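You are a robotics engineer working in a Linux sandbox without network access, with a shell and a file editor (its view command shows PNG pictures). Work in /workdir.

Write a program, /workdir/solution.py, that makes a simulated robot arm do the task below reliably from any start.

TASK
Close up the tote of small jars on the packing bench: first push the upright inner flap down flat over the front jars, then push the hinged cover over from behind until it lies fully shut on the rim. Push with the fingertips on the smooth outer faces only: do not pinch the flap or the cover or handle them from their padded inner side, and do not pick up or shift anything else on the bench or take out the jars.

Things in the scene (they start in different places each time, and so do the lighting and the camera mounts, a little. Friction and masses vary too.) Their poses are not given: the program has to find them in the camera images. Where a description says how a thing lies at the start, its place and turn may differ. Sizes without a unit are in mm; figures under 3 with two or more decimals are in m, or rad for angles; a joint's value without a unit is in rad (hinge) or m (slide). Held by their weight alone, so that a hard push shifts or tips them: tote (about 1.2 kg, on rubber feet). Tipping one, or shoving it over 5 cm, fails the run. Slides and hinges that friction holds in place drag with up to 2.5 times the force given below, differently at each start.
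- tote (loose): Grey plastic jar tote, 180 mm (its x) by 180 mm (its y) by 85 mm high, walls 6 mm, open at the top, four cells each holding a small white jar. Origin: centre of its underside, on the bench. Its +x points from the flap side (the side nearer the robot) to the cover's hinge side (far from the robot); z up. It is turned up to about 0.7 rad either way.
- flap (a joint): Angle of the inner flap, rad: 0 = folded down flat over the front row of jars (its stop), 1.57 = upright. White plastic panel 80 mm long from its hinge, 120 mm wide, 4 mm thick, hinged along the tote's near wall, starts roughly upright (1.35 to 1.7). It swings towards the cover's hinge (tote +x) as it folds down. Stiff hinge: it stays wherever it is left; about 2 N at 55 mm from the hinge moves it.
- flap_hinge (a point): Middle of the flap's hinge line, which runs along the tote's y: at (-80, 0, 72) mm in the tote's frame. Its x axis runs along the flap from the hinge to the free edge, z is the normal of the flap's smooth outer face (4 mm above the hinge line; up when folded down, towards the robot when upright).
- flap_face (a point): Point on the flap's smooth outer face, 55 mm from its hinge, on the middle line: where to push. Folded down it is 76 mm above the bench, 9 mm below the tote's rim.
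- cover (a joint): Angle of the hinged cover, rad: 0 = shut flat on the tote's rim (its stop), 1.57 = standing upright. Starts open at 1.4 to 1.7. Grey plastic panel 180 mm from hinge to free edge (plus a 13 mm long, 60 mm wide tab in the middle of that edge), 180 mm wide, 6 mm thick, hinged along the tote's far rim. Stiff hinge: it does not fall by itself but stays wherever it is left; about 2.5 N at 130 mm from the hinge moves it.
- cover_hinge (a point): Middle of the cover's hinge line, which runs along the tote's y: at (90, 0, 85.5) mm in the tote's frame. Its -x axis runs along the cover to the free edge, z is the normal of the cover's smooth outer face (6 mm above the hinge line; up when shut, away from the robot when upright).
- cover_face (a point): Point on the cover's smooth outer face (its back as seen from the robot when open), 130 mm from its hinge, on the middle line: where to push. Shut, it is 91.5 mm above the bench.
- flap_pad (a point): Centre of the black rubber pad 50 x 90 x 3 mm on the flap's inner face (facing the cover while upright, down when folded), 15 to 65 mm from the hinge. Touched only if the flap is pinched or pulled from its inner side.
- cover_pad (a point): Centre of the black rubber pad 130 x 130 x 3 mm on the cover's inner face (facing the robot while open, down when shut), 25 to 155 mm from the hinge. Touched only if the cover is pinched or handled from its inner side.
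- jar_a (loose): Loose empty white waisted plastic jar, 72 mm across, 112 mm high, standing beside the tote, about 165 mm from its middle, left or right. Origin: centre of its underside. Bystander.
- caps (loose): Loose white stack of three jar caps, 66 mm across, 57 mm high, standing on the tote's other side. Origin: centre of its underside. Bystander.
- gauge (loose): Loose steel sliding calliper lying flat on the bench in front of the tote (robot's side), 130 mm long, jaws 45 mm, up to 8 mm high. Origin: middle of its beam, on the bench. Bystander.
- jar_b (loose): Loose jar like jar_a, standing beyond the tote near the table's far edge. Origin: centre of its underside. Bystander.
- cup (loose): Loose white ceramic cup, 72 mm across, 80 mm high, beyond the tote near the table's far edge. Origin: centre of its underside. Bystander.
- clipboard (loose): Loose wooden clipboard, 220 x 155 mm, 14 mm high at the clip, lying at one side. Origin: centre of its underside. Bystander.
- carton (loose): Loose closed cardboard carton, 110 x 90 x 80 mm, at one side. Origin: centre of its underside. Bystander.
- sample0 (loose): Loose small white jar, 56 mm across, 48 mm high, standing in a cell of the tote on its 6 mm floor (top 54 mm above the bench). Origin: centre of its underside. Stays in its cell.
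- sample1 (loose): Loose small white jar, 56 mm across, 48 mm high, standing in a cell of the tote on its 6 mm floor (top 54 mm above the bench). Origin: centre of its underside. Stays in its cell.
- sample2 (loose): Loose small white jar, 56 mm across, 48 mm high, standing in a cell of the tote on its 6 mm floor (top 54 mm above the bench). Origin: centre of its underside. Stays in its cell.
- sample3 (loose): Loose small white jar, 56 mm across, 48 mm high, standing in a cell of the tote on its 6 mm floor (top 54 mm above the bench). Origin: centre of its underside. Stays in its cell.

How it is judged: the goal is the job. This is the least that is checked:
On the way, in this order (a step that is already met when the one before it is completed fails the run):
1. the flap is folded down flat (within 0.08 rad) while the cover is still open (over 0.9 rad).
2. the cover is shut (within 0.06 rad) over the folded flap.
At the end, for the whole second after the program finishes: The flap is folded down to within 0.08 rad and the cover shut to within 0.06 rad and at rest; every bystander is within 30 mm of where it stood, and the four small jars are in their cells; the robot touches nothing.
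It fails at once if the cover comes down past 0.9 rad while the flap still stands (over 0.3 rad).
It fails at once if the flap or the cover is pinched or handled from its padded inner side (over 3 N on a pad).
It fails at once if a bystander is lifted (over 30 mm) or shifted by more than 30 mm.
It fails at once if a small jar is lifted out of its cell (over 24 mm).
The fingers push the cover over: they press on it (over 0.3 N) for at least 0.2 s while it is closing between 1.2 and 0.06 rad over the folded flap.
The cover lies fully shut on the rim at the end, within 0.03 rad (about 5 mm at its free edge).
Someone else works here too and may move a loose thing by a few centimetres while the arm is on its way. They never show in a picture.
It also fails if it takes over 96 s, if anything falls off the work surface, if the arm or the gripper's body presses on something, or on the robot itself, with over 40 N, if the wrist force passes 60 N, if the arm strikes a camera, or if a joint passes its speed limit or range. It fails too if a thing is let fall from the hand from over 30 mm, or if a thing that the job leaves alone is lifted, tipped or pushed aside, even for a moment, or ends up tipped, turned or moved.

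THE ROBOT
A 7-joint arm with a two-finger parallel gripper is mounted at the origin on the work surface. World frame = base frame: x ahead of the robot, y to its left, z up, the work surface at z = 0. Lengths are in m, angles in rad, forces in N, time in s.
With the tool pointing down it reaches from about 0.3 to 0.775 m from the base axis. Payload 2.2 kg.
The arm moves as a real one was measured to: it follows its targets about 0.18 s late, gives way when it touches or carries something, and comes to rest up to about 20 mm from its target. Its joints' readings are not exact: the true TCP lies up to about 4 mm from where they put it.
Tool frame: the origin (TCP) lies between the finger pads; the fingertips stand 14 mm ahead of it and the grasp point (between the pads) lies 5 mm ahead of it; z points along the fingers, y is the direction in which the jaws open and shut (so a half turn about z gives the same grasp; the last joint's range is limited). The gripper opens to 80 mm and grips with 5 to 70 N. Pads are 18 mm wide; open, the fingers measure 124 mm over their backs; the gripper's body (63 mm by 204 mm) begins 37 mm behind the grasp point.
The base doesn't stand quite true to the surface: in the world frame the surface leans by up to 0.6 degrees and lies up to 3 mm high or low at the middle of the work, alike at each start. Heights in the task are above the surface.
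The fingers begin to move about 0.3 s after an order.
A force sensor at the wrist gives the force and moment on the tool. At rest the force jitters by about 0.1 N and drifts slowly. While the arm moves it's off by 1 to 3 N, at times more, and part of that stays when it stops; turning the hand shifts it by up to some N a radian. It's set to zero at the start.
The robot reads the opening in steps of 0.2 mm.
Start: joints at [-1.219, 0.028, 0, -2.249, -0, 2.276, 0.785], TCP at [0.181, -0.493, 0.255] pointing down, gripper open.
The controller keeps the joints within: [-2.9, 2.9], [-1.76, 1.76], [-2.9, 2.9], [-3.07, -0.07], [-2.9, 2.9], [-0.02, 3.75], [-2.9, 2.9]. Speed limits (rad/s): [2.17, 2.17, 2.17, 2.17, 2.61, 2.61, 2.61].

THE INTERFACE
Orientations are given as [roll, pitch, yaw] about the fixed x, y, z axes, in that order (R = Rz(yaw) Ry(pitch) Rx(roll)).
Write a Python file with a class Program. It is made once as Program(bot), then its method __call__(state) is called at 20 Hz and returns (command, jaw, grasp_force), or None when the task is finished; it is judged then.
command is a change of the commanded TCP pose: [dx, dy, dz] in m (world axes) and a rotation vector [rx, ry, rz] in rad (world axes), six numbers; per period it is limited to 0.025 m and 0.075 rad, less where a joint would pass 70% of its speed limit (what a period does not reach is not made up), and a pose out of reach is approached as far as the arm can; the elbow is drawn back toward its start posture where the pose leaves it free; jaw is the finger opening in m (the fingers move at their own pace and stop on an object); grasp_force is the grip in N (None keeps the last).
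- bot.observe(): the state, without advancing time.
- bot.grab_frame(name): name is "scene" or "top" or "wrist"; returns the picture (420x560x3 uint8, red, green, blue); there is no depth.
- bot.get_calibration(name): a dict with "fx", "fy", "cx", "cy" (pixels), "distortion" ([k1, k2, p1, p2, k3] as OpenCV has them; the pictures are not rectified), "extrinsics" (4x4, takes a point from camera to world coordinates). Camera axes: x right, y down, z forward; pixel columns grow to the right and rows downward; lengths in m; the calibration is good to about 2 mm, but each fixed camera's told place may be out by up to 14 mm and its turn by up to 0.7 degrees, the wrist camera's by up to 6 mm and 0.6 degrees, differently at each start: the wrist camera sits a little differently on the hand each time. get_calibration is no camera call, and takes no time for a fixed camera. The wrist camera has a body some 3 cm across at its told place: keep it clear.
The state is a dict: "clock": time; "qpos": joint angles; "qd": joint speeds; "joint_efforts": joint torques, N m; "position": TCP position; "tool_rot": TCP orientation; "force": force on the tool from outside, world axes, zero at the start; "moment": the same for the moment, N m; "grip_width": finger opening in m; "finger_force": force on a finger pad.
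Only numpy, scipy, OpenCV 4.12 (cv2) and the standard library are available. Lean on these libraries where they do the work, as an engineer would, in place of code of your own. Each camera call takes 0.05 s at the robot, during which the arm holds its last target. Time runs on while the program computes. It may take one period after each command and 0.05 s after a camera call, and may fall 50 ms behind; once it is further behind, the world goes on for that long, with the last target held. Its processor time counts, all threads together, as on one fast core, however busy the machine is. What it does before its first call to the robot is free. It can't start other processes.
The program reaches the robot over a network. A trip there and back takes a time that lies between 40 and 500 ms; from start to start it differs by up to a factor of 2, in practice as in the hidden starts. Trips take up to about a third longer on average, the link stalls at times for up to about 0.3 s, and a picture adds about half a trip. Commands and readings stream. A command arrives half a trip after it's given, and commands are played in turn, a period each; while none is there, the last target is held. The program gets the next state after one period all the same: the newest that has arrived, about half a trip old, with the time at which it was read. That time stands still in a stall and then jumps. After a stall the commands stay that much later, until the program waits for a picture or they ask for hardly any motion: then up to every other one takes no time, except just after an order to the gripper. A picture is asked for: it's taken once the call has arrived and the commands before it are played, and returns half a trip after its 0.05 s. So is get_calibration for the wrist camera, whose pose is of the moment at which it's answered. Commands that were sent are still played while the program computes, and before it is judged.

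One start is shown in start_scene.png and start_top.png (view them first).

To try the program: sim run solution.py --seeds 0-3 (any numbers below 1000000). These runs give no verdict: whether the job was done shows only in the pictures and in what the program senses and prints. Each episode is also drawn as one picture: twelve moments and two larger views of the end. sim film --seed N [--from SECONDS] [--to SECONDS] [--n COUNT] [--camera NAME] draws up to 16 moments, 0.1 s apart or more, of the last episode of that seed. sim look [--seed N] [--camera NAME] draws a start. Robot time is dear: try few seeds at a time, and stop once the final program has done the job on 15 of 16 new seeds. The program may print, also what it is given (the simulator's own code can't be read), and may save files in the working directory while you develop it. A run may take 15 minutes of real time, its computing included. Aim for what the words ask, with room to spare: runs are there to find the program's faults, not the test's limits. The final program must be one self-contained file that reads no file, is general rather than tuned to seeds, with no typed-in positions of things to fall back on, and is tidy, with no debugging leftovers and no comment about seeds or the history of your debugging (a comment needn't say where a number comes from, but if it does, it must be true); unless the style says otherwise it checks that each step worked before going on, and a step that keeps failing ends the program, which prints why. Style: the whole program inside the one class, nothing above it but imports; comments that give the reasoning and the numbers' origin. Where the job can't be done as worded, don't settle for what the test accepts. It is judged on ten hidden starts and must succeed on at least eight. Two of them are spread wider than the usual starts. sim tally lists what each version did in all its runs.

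View /workdir/start_scene.png

View /workdir/start_top.png

```bash
cd /workdir; ls -la; sim --help; which sim; python3 -c "import numpy, scipy, cv2; print(numpy.__version__, scipy.__version__, cv2.__version__)"; nproc
```

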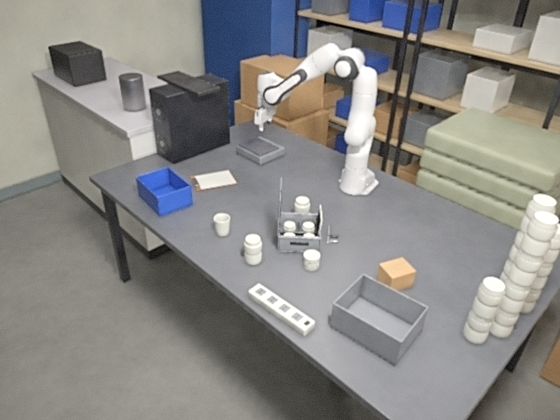

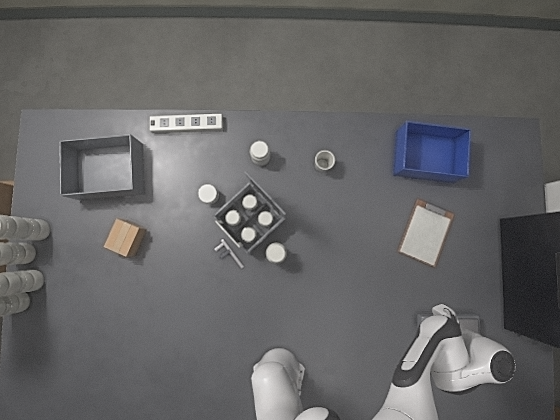

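```text
total 644
drwxr-xr-x  3 agent agent   4096 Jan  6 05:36 .
drwxr-xr-x 23 root  root    4096 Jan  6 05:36 ..
drwxr-xr-x  2 agent agent   4096 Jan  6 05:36 pics
-rw-r--r--  1 agent agent 334240 Jan  1  1970 start_scene.png
-rw-r--r--  1 agent agent 310003 Jan  1  1970 start_top.png
usage: sim [-h] {run,look,film,tally} ...

positional arguments:
  {run,look,film,tally}

options:
  -h, --help            show this help message and exit
/bin/sim
2.3.5 1.16.1 4.12.0
4
```

```bash
cd /workdir; sim run --help; sim look --help; sim film --help; sim tally --help; ls pics; python3 -c "
import cv2
a=cv2.imread('start_top.png')[120:300,170:350];b=cv2.imread('start_scene.png')[150:300,220:370]
import numpy as np
cv2.imwrite('/tmp/z.png',np.hstack([cv2.resize(a,(800,800),interpolation=cv2.INTER_CUBIC),cv2.resize(b,(800,800),interpolation=cv2.INTER_CUBIC)]))"; pip list 2>/dev/null
```

View /tmp/z.png

```text
usage: sim run [-h] [--seeds SEEDS] [--film] program

positional arguments:
  program

options:
  -h, --help     show this help message and exit
  --seeds SEEDS
  --film
usage: sim look [-h] [--seed SEED] [--camera CAMERA]

options:
  -h, --help       show this help message and exit
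  --seed SEED
  --camera CAMERA
usage: sim film [-h] [--seed SEED] [--from START] [--to STOP] [--n N]
                [--camera CAMERA]

options:
  -h, --help       show this help message and exit
  --seed SEED
  --from START
  --to STOP
  --n N
  --camera CAMERA
usage: sim tally [-h] [program]

positional arguments:
  program

options:
  -h, --help  show this help message and exit
```

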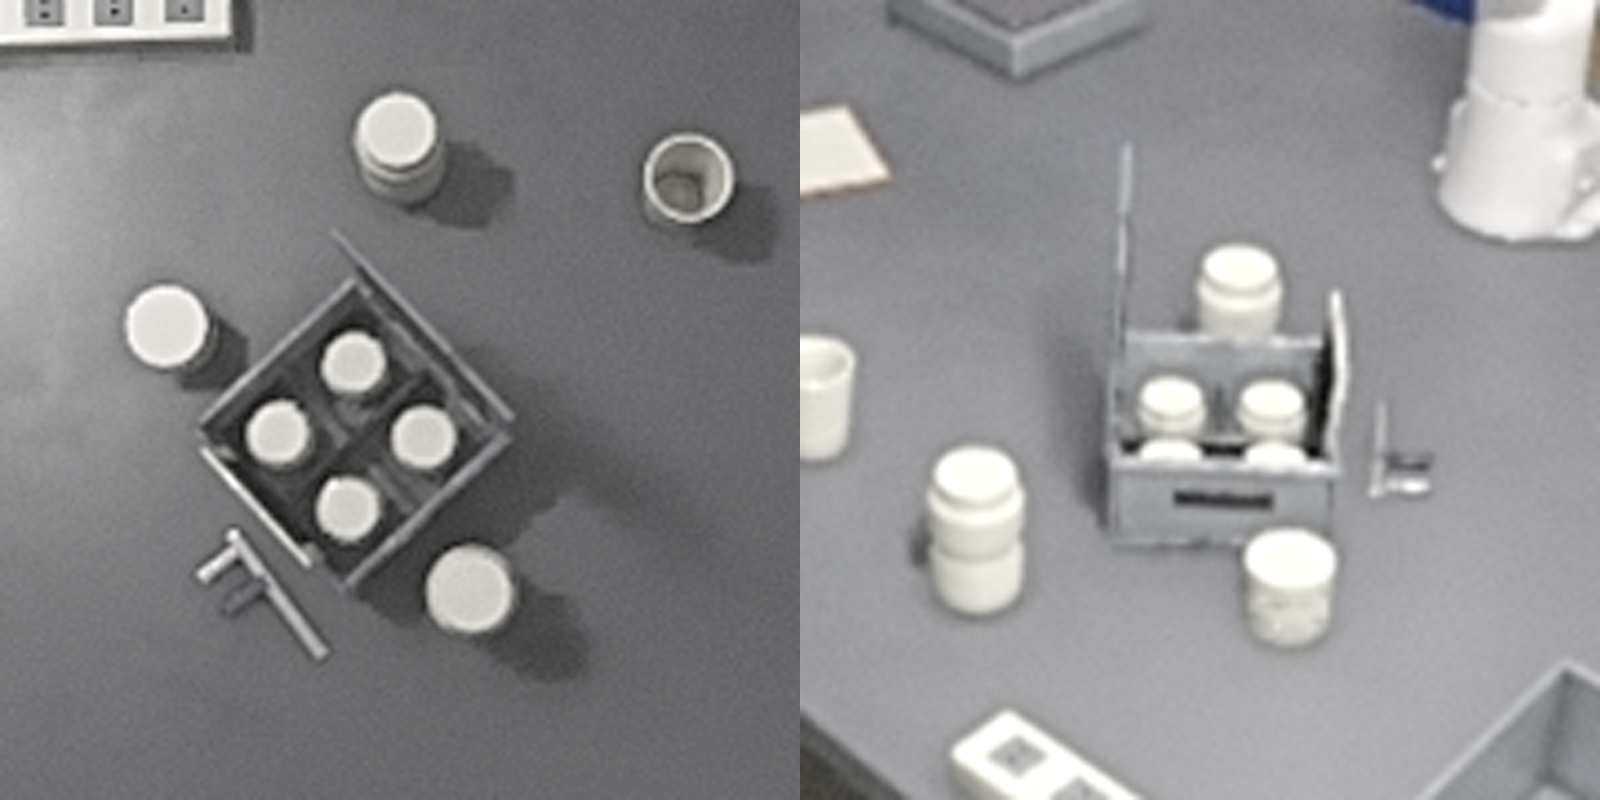

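```bash
cd /workdir; for s in 0 1 2 3 4 5 6 7 8 9 10 11; do sim look --seed $s --camera top; done; sim look --seed 0 --camera wrist; sim look --seed 0; ls pics
```

```text
picture: /workdir/pics/look_1.png
picture: /workdir/pics/look_2.png
picture: /workdir/pics/look_3.png
picture: /workdir/pics/look_4.png
picture: /workdir/pics/look_5.png
picture: /workdir/pics/look_6.png
picture: /workdir/pics/look_7.png
picture: /workdir/pics/look_8.png
picture: /workdir/pics/look_9.png
picture: /workdir/pics/look_10.png
picture: /workdir/pics/look_11.png
picture: /workdir/pics/look_12.png
picture: /workdir/pics/look_13.png
picture: /workdir/pics/look_14.png
look_1.png
look_10.png
look_11.png
look_12.png
look_13.png
look_14.png
look_2.png
look_3.png
look_4.png
look_5.png
look_6.png
look_7.png
look_8.png
look_9.png
```

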